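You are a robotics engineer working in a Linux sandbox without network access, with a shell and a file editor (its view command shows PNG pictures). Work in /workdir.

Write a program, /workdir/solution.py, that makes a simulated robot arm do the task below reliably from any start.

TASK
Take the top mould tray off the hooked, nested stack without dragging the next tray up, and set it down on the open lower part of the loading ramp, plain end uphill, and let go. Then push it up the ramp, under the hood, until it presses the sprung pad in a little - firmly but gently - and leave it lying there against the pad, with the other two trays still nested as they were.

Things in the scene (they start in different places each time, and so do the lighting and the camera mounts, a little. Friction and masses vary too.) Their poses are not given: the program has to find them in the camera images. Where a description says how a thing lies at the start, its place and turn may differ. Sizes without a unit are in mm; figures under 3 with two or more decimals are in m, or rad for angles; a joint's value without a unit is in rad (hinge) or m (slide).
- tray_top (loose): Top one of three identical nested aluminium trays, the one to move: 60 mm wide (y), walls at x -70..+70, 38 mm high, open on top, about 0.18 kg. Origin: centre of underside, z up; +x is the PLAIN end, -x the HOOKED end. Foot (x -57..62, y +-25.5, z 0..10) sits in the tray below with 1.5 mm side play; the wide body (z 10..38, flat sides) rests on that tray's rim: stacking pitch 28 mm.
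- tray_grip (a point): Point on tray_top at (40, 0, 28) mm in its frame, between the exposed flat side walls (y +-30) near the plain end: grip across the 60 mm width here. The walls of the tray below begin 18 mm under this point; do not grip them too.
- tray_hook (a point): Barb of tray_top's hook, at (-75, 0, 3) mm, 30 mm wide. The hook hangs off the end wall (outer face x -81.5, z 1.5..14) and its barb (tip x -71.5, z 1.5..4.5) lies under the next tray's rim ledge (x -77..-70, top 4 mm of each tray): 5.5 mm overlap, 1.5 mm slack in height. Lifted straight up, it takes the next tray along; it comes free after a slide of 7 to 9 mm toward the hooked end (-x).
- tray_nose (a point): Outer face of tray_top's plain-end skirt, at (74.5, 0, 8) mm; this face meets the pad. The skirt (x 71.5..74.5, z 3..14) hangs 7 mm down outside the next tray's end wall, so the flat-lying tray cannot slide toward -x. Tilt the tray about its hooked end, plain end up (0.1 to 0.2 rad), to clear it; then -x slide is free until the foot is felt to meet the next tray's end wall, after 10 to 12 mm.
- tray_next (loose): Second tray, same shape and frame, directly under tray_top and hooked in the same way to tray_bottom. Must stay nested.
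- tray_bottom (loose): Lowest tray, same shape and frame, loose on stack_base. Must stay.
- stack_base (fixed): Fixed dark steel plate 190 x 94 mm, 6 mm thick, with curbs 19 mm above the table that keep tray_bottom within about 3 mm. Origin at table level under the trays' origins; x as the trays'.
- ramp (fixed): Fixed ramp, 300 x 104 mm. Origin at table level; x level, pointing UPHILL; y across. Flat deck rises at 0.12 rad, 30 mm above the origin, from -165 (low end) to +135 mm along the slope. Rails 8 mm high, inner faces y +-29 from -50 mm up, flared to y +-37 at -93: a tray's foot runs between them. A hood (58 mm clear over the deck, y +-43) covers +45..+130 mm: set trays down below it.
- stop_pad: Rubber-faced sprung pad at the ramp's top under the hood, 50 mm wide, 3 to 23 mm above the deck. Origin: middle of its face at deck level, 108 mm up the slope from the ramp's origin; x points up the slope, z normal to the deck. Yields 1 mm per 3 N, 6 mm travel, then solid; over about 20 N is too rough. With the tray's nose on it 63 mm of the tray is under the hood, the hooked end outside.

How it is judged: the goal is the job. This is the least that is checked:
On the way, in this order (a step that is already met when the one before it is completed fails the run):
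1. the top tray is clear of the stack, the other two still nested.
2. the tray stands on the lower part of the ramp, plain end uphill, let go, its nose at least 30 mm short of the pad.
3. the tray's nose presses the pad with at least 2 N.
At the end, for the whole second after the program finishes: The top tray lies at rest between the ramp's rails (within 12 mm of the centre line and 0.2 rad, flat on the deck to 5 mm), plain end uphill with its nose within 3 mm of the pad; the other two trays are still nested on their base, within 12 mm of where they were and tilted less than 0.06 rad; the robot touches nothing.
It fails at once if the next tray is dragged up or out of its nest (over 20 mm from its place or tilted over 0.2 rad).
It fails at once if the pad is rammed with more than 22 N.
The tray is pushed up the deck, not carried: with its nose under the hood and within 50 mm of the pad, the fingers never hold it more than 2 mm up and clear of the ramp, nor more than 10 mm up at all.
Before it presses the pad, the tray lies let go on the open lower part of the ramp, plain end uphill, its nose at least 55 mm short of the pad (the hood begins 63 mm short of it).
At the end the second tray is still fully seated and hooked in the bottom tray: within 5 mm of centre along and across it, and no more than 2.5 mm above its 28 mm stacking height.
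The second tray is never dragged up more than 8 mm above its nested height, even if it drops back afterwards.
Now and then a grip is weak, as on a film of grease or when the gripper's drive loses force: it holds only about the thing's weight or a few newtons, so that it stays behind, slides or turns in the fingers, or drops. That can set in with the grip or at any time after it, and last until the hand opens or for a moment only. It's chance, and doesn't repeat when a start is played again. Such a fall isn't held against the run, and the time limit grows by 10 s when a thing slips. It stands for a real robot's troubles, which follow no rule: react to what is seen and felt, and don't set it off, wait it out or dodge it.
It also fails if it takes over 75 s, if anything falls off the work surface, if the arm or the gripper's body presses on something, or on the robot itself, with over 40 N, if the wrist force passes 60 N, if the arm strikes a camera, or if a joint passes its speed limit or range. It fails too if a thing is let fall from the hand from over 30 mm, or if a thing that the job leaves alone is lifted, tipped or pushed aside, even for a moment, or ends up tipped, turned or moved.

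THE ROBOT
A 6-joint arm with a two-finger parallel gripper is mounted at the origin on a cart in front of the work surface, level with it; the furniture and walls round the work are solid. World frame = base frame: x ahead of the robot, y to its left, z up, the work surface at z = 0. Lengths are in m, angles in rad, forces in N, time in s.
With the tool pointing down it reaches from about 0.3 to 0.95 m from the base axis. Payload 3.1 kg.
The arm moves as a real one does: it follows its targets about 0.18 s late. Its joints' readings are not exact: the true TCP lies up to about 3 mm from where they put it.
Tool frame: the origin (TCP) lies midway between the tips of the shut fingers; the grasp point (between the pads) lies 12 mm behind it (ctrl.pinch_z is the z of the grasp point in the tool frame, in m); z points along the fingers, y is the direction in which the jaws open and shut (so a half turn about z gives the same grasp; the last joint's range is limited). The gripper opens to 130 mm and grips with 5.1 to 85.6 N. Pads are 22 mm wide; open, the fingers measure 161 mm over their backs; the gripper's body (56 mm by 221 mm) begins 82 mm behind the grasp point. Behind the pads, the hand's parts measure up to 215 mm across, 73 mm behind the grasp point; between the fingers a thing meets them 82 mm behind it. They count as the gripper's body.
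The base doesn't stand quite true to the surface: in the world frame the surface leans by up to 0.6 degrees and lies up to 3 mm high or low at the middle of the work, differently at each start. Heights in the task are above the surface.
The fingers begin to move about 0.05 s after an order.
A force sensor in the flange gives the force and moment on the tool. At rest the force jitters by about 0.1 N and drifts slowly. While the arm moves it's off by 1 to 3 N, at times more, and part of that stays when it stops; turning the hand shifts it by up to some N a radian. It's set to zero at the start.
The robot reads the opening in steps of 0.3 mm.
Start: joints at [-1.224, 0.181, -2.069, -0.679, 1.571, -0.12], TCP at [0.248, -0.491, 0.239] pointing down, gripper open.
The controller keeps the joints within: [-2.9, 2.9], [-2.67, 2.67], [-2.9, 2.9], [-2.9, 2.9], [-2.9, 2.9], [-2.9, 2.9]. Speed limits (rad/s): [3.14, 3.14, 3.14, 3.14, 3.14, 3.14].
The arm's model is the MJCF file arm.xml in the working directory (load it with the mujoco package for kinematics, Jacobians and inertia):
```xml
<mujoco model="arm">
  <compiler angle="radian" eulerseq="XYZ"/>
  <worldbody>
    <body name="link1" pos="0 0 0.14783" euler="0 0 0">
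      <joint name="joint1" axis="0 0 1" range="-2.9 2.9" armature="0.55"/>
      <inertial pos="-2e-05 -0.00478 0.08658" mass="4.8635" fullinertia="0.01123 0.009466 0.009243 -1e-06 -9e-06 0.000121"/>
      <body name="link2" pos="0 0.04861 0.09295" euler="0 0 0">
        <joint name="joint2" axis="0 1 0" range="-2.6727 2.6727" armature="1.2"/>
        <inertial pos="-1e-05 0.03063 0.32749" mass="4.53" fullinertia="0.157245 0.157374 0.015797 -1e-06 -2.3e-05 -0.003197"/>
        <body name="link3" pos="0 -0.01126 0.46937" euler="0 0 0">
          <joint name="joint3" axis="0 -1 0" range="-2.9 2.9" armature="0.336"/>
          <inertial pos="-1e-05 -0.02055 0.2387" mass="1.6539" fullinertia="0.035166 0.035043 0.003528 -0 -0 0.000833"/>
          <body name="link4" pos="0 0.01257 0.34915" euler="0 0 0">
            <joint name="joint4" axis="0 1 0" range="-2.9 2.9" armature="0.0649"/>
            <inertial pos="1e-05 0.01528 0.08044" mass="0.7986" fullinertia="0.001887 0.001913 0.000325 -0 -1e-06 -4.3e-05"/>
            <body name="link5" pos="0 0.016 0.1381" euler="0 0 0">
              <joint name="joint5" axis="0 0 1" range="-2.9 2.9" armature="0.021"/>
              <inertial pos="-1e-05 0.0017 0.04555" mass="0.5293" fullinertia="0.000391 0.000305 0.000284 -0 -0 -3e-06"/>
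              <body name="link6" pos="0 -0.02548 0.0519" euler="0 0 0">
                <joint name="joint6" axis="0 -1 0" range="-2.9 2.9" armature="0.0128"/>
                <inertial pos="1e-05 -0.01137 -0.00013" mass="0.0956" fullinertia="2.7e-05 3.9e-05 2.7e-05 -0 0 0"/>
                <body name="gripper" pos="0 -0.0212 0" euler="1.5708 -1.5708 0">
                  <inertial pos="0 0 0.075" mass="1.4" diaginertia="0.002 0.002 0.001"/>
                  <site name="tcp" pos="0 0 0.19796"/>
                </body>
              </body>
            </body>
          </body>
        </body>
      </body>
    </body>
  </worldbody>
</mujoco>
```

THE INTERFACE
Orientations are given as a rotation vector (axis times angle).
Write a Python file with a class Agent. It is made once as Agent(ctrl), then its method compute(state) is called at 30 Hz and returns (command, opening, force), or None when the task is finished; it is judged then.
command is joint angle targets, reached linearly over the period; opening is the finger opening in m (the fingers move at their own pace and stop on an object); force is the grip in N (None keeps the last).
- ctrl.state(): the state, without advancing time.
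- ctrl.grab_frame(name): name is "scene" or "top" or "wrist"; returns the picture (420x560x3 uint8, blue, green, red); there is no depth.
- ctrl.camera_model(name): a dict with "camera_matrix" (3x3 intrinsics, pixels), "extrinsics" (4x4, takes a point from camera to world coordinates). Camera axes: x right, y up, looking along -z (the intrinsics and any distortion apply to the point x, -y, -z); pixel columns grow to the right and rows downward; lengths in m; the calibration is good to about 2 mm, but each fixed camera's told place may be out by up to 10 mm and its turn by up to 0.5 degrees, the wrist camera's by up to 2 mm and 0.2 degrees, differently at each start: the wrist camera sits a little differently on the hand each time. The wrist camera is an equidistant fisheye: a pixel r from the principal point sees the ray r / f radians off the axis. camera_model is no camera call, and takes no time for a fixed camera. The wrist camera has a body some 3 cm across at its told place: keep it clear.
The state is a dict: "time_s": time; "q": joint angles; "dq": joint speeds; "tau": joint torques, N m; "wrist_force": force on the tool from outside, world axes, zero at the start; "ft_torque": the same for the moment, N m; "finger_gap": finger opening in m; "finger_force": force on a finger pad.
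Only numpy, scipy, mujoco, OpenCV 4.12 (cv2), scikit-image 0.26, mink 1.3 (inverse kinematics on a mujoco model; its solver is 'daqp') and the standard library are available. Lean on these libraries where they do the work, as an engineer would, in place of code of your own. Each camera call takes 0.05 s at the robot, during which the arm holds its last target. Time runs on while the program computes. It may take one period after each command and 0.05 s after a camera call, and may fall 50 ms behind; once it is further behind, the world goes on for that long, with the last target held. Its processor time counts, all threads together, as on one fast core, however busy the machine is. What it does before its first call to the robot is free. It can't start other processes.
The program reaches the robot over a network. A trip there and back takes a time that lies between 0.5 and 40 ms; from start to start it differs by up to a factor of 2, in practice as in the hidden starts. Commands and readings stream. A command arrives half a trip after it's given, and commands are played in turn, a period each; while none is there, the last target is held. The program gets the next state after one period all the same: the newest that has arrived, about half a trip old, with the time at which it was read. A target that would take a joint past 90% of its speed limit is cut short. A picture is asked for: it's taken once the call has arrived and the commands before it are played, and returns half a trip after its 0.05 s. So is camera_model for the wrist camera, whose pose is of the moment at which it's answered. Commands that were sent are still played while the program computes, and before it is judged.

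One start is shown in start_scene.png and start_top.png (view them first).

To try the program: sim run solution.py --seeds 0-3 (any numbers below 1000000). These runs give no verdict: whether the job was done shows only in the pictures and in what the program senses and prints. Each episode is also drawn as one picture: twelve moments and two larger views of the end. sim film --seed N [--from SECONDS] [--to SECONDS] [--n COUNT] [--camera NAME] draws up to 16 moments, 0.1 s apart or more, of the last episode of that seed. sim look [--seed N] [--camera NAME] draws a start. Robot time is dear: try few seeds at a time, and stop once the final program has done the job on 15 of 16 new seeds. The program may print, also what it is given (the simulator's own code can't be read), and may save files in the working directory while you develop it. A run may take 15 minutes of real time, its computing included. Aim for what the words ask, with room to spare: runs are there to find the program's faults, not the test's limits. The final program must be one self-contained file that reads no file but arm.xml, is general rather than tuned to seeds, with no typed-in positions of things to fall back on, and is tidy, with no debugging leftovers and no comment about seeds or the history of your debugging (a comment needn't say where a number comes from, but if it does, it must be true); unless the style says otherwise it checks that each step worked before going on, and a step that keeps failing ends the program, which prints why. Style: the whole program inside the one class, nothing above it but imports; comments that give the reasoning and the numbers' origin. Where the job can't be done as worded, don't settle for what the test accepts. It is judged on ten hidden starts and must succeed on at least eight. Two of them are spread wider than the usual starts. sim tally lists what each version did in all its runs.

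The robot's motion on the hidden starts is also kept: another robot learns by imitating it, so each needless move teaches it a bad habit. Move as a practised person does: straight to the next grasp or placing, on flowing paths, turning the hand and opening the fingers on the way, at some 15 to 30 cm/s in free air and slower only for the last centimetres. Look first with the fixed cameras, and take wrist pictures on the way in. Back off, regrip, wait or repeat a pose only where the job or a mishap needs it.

View /workdir/start_scene.png

View /workdir/start_top.png

```bash
cd /workdir; ls -la; cat arm.xml; sim --help; sim run --help; sim look --help; sim film --help; nproc
```

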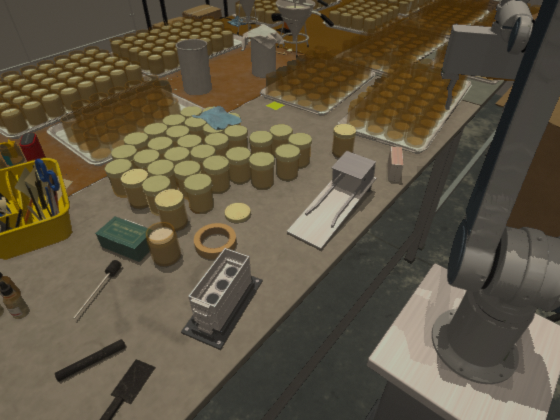

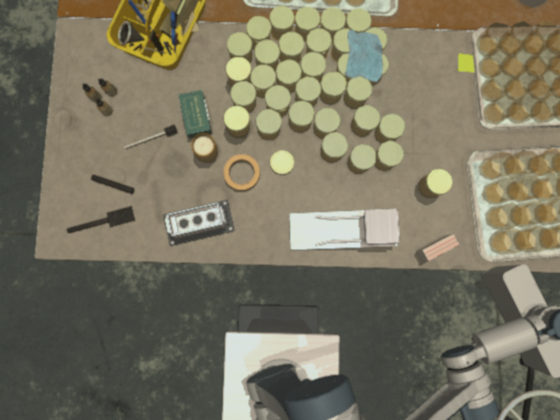

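```text
total 644
drwxr-xr-x  3 agent agent   4096 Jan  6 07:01 .
drwxr-xr-x 23 root  root    4096 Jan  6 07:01 ..
-rw-r--r--  1 agent agent   2080 Jan  1  1970 arm.xml
drwxr-xr-x  2 agent agent   4096 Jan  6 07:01 pics
-rw-r--r--  1 agent agent 321824 Jan  1  1970 start_scene.png
-rw-r--r--  1 agent agent 319276 Jan  1  1970 start_top.png
<mujoco model="arm">
  <compiler angle="radian" eulerseq="XYZ"/>
  <worldbody>
    <body name="link1" pos="0 0 0.14783" euler="0 0 0">
      <joint name="joint1" axis="0 0 1" range="-2.9 2.9" armature="0.55"/>
      <inertial pos="-2e-05 -0.00478 0.08658" mass="4.8635" fullinertia="0.01123 0.009466 0.009243 -1e-06 -9e-06 0.000121"/>
      <body name="link2" pos="0 0.04861 0.09295" euler="0 0 0">
        <joint name="joint2" axis="0 1 0" range="-2.6727 2.6727" armature="1.2"/>
        <inertial pos="-1e-05 0.03063 0.32749" mass="4.53" fullinertia="0.157245 0.157374 0.015797 -1e-06 -2.3e-05 -0.003197"/>
        <body name="link3" pos="0 -0.01126 0.46937" euler="0 0 0">
          <joint name="joint3" axis="0 -1 0" range="-2.9 2.9" armature="0.336"/>
          <inertial pos="-1e-05 -0.02055 0.2387" mass="1.6539" fullinertia="0.035166 0.035043 0.003528 -0 -0 0.000833"/>
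          <body name="link4" pos="0 0.01257 0.34915" euler="0 0 0">
            <joint name="joint4" axis="0 1 0" range="-2.9 2.9" armature="0.0649"/>
            <inertial pos="1e-05 0.01528 0.08044" mass="0.7986" fullinertia="0.001887 0.001913 0.000325 -0 -1e-06 -4.3e-05"/>
            <body name="link5" pos="0 0.016 0.1381" euler="0 0 0">
              <joint name="joint5" axis="0 0 1" range="-2.9 2.9" armature="0.021"/>
              <inertial pos="-1e-05 0.0017 0.04555" mass="0.5293" fullinertia="0.000391 0.000305 0.000284 -0 -0 -3e-06"/>
              <body name="link6" pos="0 -0.02548 0.0519" euler="0 0 0">
                <joint name="joint6" axis="0 -1 0" range="-2.9 2.9" armature="0.0128"/>
                <inertial pos="1e-05 -0.01137 -0.00013" mass="0.0956" fullinertia="2.7e-05 3.9e-05 2.7e-05 -0 0 0"/>
                <body name="gripper" pos="0 -0.0212 0" euler="1.5708 -1.5708 0">
                  <inertial pos="0 0 0.075" mass="1.4" diaginertia="0.002 0.002 0.001"/>
                  <site name="tcp" pos="0 0 0.19796"/>
                </body>
              </body>
            </body>
          </body>
        </body>
      </body>
    </body>
  </worldbody>
</mujoco>usage: sim [-h] {run,look,film,tally} ...

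positional arguments:
  {run,look,film,tally}

options:
  -h, --help            show this help message and exit
usage: sim run [-h] [--seeds SEEDS] [--film] program

positional arguments:
  program

options:
  -h, --help     show this help message and exit
  --seeds SEEDS
  --film
usage: sim look [-h] [--seed SEED] [--camera CAMERA]

options:
  -h, --help       show this help message and exit
  --seed SEED
  --camera CAMERA
usage: sim film [-h] [--seed SEED] [--from START] [--to STOP] [--n N]
                [--camera CAMERA]

options:
  -h, --help       show this help message and exit
  --seed SEED
  --from START
  --to STOP
  --n N
  --camera CAMERA
4
```

```bash
cd /workdir; for s in 0 1 2 3 4 5; do sim look --seed $s --camera top; done; sim look --seed 0 --camera wrist; sim look --seed 0; ls pics; python -c "import sys;print(sys.version)"; pip list 2>/dev/null | head -50
```

```text
picture: /workdir/pics/look_1.png
picture: /workdir/pics/look_2.png
picture: /workdir/pics/look_3.png
picture: /workdir/pics/look_4.png
picture: /workdir/pics/look_5.png
picture: /workdir/pics/look_6.png
picture: /workdir/pics/look_7.png
picture: /workdir/pics/look_8.png
look_1.png
look_2.png
look_3.png
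look_4.png
look_5.png
look_6.png
look_7.png
look_8.png
3.13.15 (main, Aug  5 2026, 12:25:43) [GCC 15.3.0]
```

```bash
cd /workdir; python -c "
import cv2,numpy as np
I=[cv2.imread(f'pics/look_{i}.png') for i in range(1,9)]
print([i.shape for i in I])
I=[cv2.resize(i,(560,420)) for i in I]
cv2.imwrite('m.png',np.vstack([np.hstack(I[:3]),np.hstack(I[3:6]),np.hstack(I[6:8]+[I[0]*0])]))"
```

View /workdir/m.png

```text
[(420, 560, 3), (420, 560, 3), (420, 560, 3), (420, 560, 3), (420, 560, 3), (420, 560, 3), (420, 560, 3), (420, 560, 3)]
```

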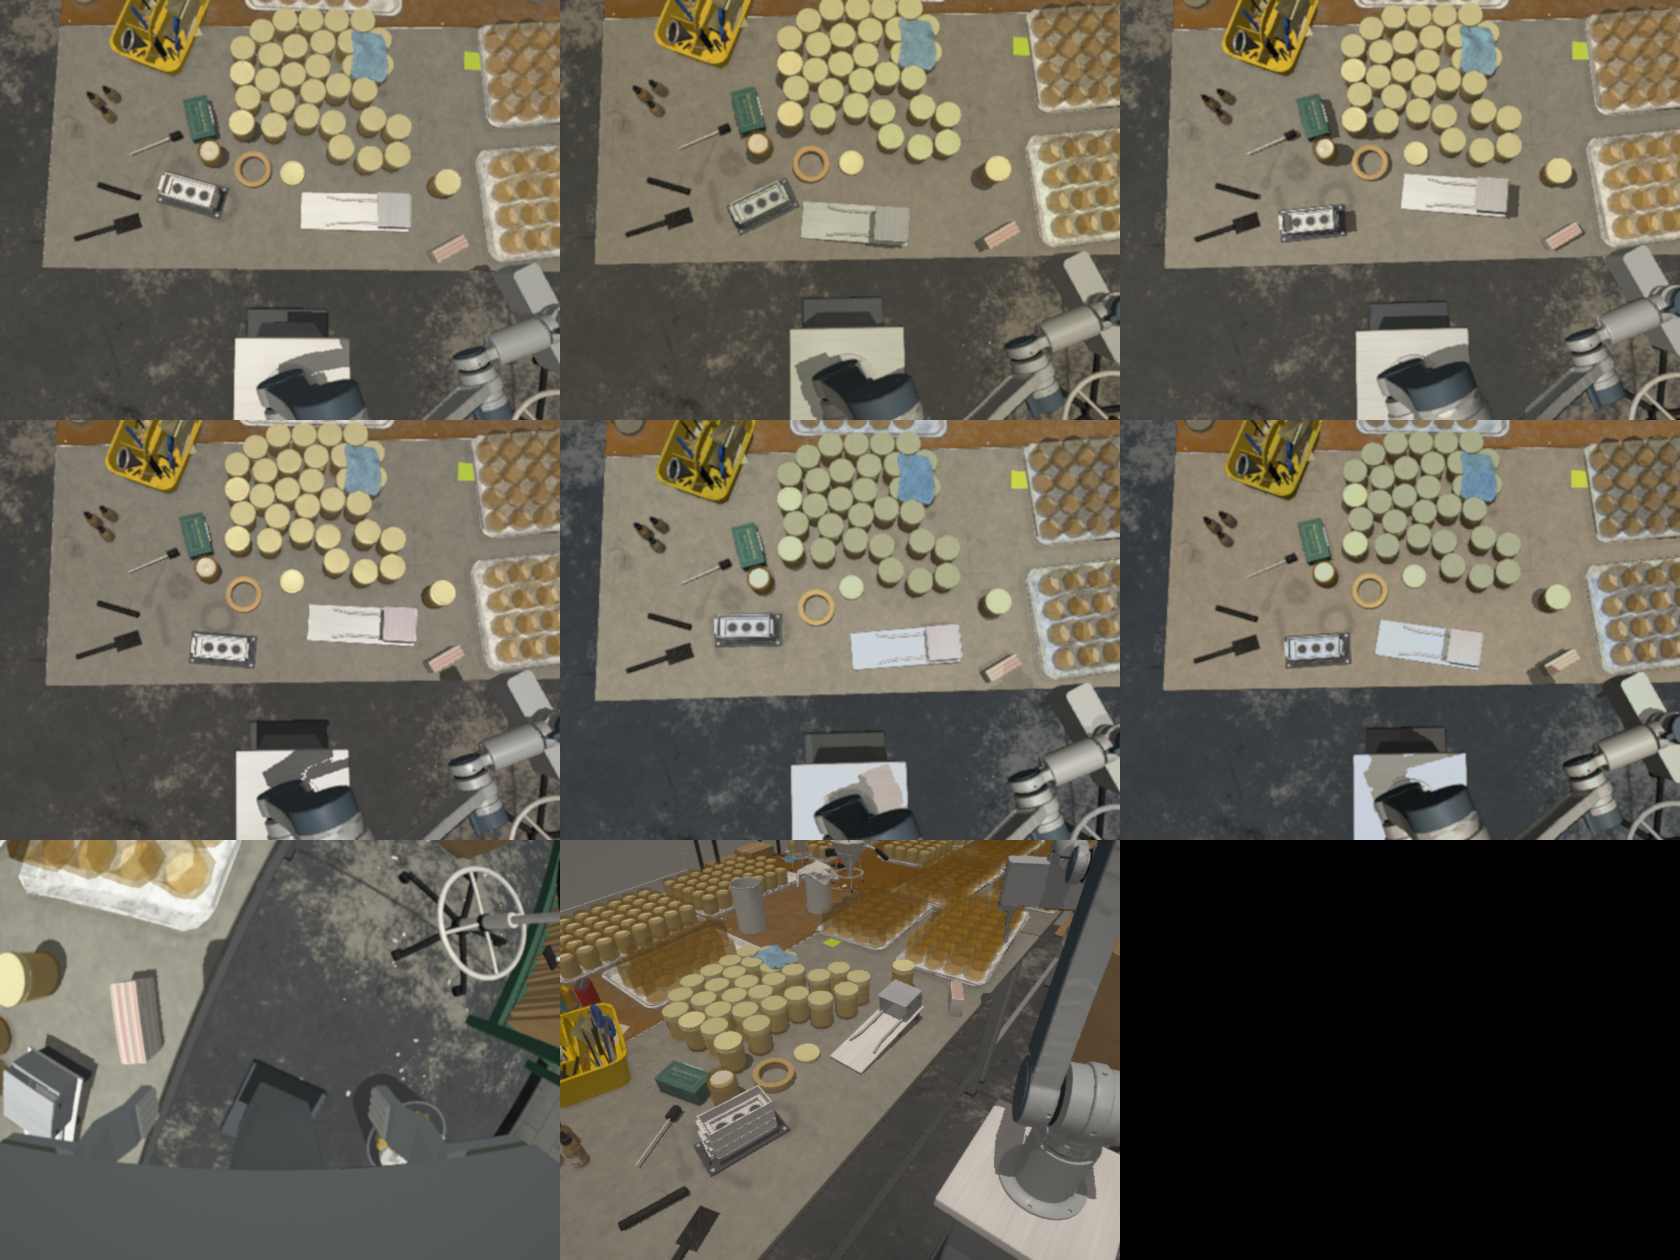

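```bash
cd /workdir; mkdir -p data; cat > probe0.py <<'E'
import numpy as np, pickle, time, mujoco
class Agent:
    def __init__(s, ctrl):
        s.c=ctrl
        np.set_printoptions(precision=4,suppress=True,linewidth=150)
        print([a for a in dir(ctrl) if not a.startswith('_')], ctrl.pinch_z)
        st=ctrl.state(); print(st)
        D={}
        for n in ['scene','top','wrist']:
            D[n]=(ctrl.grab_frame(n),ctrl.camera_model(n)); print(n,D[n][1], ctrl.state()['time_s'])
        m=mujoco.MjModel.from_xml_path('arm.xml'); d=mujoco.MjData(m); d.qpos[:]=st['q']; mujoco.mj_kinematics(m,d)
        T=np.eye(4); T[:3,:3]=d.site_xmat[0].reshape(3,3); T[:3,3]=d.site_xpos[0]
        print(T); print(np.linalg.inv(T)@D['wrist'][1]['extrinsics'])
        pickle.dump(D,open('data/p0_%d.pkl'%(time.time()*10%1e6),'wb'))
    def compute(s,st): return None
E
sim run probe0.py --seeds 0; ls data pics
```

```text
seed 0: ran (1.52 s)
  peaks (forces smoothed over 0.04 s; joint_speed as a share of its limit): {'wrist_N': 0.02, 'joint_speed': 0.0}
  printed:
    ['Unreachable', 'camera_model', 'grab_frame', 'pinch_z', 'state'] -0.0115
    {'time_s': 0.0, 'q': array([-1.223 ,  0.1848, -2.0694, -0.6767,  1.5704, -0.1201]), 'dq': array([ 0.0006, -0.0003, -0.0002, -0.0001, -0.0008, -0.    ]), 'tau': array([ -0.0276, -21.6193,  18.5278,  -4.4595,  -0.0097,   0.0163]), 'wrist_force': array([0., 0., 0.]), 'ft_torque': array([-0.0001, -0.0007,  0.0004]), 'finger_force': 0.0, 'finger_gap': 0.13022}
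    scene {'camera_matrix': array([[400.9756,   0.    , 282.3822],
           [  0.    , 400.9756, 213.4473],
           [  0.    ,   0.    ,   1.    ]]), 'extrinsics': array([[-0.7949,  0.4024, -0.4541,  0.0437],
           [-0.6064, -0.5549,  0.5696,  0.5525],
           [-0.0228,  0.7281,  0.6851,  0.7411],
           [ 0.    ,  0.    ,  0.    ,  1.    ]])} 0.0583
    top {'camera_matrix': array([[483.3169,   0.    , 279.908 ],
           [  0.    , 483.3169, 204.9399],
           [  0.    ,   0.    ,   1.    ]]), 'extrinsics': array([[-0.0002,  0.9914, -0.1309,  0.3461],
           [-1.    , -0.0007, -0.0038,  0.0308],
           [-0.0039,  0.1309,  0.9914,  1.3889],
           [ 0.    ,  0.    ,  0.    ,  1.    ]])} 0.125
    wrist {'camera_matrix': array([[325.1923,   0.    , 271.915 ],
           [  0.    , 325.1923, 211.2975],
           [  0.    ,   0.    ,   1.    ]]), 'extrinsics': array([[-0.8929,  0.4321,  0.1264,  0.2786],
           [-0.4502, -0.8572, -0.25  , -0.567 ],
           [ 0.0003, -0.2802,  0.9599,  0.4145],
           [ 0.    ,  0.    ,  0.    ,  1.    ]])} 0.2083
    [[ 0.451  -0.8925 -0.0026  0.2478]
     [-0.8925 -0.451   0.0061 -0.4903]
     [-0.0066 -0.0004 -1.      0.2358]
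     [ 0.      0.      0.      1.    ]]
    [[-0.0009  0.9618  0.2738  0.0812]
     [ 1.      0.0011 -0.0005  0.007 ]
     [-0.0008  0.2738 -0.9618 -0.1793]
     [ 0.      0.      0.      1.    ]]
1 run
data:
p0_189689.pkl

pics:
look_1.png
look_2.png
look_3.png
look_4.png
look_5.png
look_6.png
look_7.png
look_8.png
```

```bash
cd /workdir; cat > probe1.py <<'E'
import numpy as np, pickle, time, mujoco
from scipy.spatial.transform import Rotation as R
class Agent:
    def __init__(s, ctrl):
        s.c=ctrl
        np.set_printoptions(precision=4,suppress=True,linewidth=150)
        s.m=mujoco.MjModel.from_xml_path('arm.xml'); s.d=mujoco.MjData(s.m)
        s.st=ctrl.state(); s.q=s.st['q'].copy(); s.g=s.run(); s.D=[]; s.op=0.13; s.log=[]
    def fk(s,q):
        s.d.qpos[:]=q; mujoco.mj_kinematics(s.m,s.d); mujoco.mj_comPos(s.m,s.d)
        T=np.eye(4); T[:3,:3]=s.d.site_xmat[0].reshape(3,3); T[:3,3]=s.d.site_xpos[0]; return T
    def ik(s,p,Rm,q):
        q=q.copy();J=np.zeros((6,6))
        for i in range(100):
            T=s.fk(q); e=np.r_[p-T[:3,3],R.from_matrix(Rm@T[:3,:3].T).as_rotvec()]
            mujoco.mj_jacSite(s.m,s.d,J[:3],J[3:],0); dq=np.linalg.solve(J,e); q+=dq/max(1,abs(dq).max()/.2)
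            if abs(e).max()<1e-6: break
        return q
    def go(s,p,yaw,T=1.5):
        Rm=R.from_euler('z',yaw).as_matrix()@np.diag([1,-1,-1.])
        q1=s.ik(np.array(p),Rm,s.q); q0=s.q.copy(); n=int(T*30); print(q1)
        for i in range(1,n+1):
            u=i/n; s.q=q0+(q1-q0)*(3*u*u-2*u**3); yield
        for i in range(15): yield
        s.snap('wrist')
    def snap(s,n):
        im=s.c.grab_frame(n); cm=s.c.camera_model(n); st=s.c.state(); T=s.fk(st['q'])
        s.D.append((n,im,cm,T,st))
        if n=='wrist': print((np.linalg.inv(T)@cm['extrinsics'])[:3].ravel(), st['q']-s.q, st['wrist_force'],st['ft_torque'])
    def run(s):
        s.snap('top'); s.snap('scene'); s.snap('wrist')
        yield from s.go([.51,-.15,.2],-np.pi/2)
        yield from s.go([.51,-.04,.13],-np.pi/2)
        s.op=.09
        yield from s.go([.56,.27,.2],-np.pi/2)
        yield from s.go([.56,.25,.125],-np.pi/2)
        yield from s.go([.56,.25,.15],0)
        yield from s.go([.56,.22,.125],np.pi/2)
        s.op=0
        yield from s.go([.51,-.15,.13],np.pi/2,2)
        pickle.dump((s.D,s.log),open('data/p1.pkl','wb'))
    def compute(s,st):
        s.st=st; s.log.append((st,s.q.copy()))
        try: next(s.g)
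        except StopIteration: return None
        return s.q,s.op,40
E
sim run probe1.py --seeds 0; python -c "
import pickle,cv2,numpy as np
D,l=pickle.load(open('data/p1.pkl','rb'))
I=[d[1] for d in D[3:]]; I.append(D[1][1]); I.append(D[0][1])
cv2.imwrite('m.png',np.vstack([np.hstack(I[i:i+3]) for i in (0,3,6)]))"
```

View /workdir/m.png

```text
seed 0: ran (16.61 s)
  peaks (forces smoothed over 0.04 s; joint_speed as a share of its limit): {'wrist_N': 2.16, 'joint_speed': 0.51}
  printed:
    [-0.0009  0.9618  0.2738  0.0812  1.      0.0011 -0.0005  0.007  -0.0008  0.2738 -0.9618 -0.1793] [-0.  0.  0. -0.  0.  0.] [-0.0186 -0.03    0.107 ] [ 0.001   0.0018 -0.0027]
    [-0.4104  0.2124 -2.177  -0.8187  1.5708  1.1604]
    [-0.0009  0.9618  0.2738  0.0812  1.      0.0011 -0.0005  0.007  -0.0008  0.2738 -0.9618 -0.1793] [-0.0004  0.0001  0.0005  0.0004  0.0005  0.0003] [ 2.7183 -0.7441 -0.9041] [-0.0254 -0.0953  0.005 ]
    [-0.2075  0.3367 -2.3216 -1.0875  1.5708  1.3633]
    [-0.0009  0.9618  0.2738  0.0812  1.      0.0011 -0.0005  0.007  -0.0008  0.2738 -0.9618 -0.1793] [-0.0002 -0.0001  0.     -0.      0.0001  0.    ] [ 3.2503 -1.2345 -0.1532] [-0.0307 -0.1012 -0.0061]
    [ 0.343   0.3685 -1.9368 -0.7345  1.5708  1.9138]
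    [-0.0009  0.9618  0.2739  0.0812  1.      0.0011 -0.0005  0.007  -0.0008  0.2739 -0.9618 -0.1793] [-0.0005  0.     -0.0002 -0.      0.0002  0.    ] [ 3.3261 -1.5005 -0.8304] [-0.0284 -0.121  -0.0036]
    [ 0.3122  0.4866 -2.0442 -0.96    1.5708  1.883 ]
    [-0.0009  0.9618  0.2739  0.0812  1.      0.0011 -0.0005  0.007  -0.0008  0.2739 -0.9618 -0.1793] [ 0.     -0.0001  0.     -0.     -0.0001 -0.    ] [ 3.3696 -1.1975  0.2963] [-0.0193 -0.1091  0.0036]
    [ 0.3122  0.4391 -2.0202 -0.8885  1.5708  0.3122]
    [-0.0009  0.9618  0.2739  0.0812  1.      0.0011 -0.0005  0.007  -0.0008  0.2739 -0.9618 -0.1792] [-0.      0.0003 -0.0005 -0.0005 -0.0001 -0.001 ] [-7.8813 -2.8973 -0.0409] [-0.0827  0.2776  0.0726]
    [ 0.2646  0.4706 -2.0777 -0.9775  1.5708 -1.3062]
    [-0.0009  0.9618  0.2739  0.0812  1.      0.0011 -0.0005  0.007  -0.0008  0.2739 -0.9618 -0.1792] [ 0.     -0.0004  0.0005  0.0005 -0.      0.    ] [ -6.2494 -13.4729  -0.49  ] [-0.4505  0.1998  0.149 ]
    [-0.4104  0.364  -2.2678 -1.061   1.5708 -1.9812]
    [-0.0009  0.9618  0.2738  0.0812  1.      0.0011 -0.0005  0.007  -0.0008  0.2738 -0.9618 -0.1793] [ 0.002   0.      0.     -0.     -0.0002 -0.    ] [ -6.2045 -14.2345  -0.3164] [-0.4825  0.2136  0.1564]
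seed 0 drawn, picture: /workdir/pics/film_2_0.png
1 run
```

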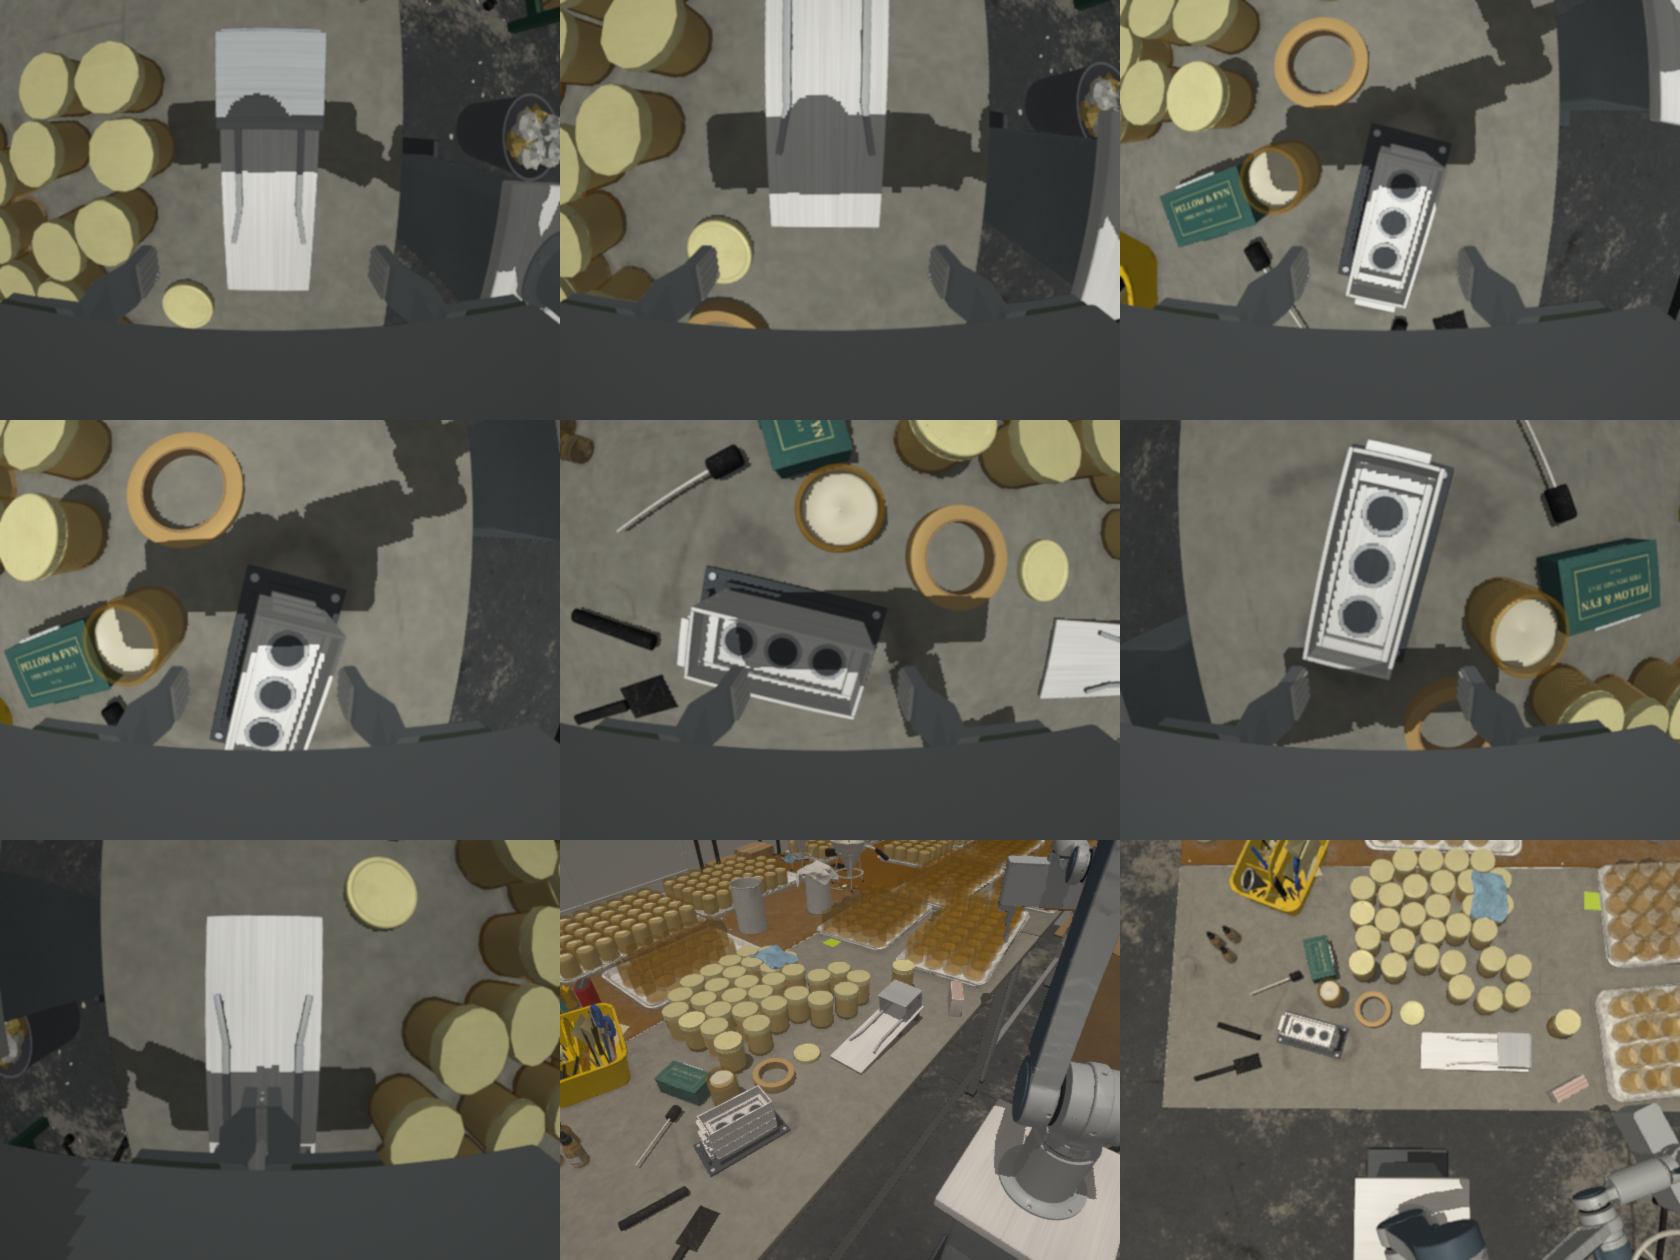

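```bash
cd /workdir; python -c "
import pickle,cv2,numpy as np
D,l=pickle.load(open('data/p1.pkl','rb'))
z=lambda i,x,y,w,h,s:cv2.resize(D[i][1][y:y+h,x:x+w],None,fx=s,fy=s,interpolation=cv2.INTER_CUBIC)
cv2.imwrite('m.png',np.hstack([z(8,170,10,180,270,4),z(7,110,100,230,270,4)]))
cv2.imwrite('m2.png',np.hstack([z(3,190,20,160,280,4),z(9,180,60,160,280,4),z(0,140,150,100,140,8)]))
"
```

View /workdir/m.png

View /workdir/m2.png

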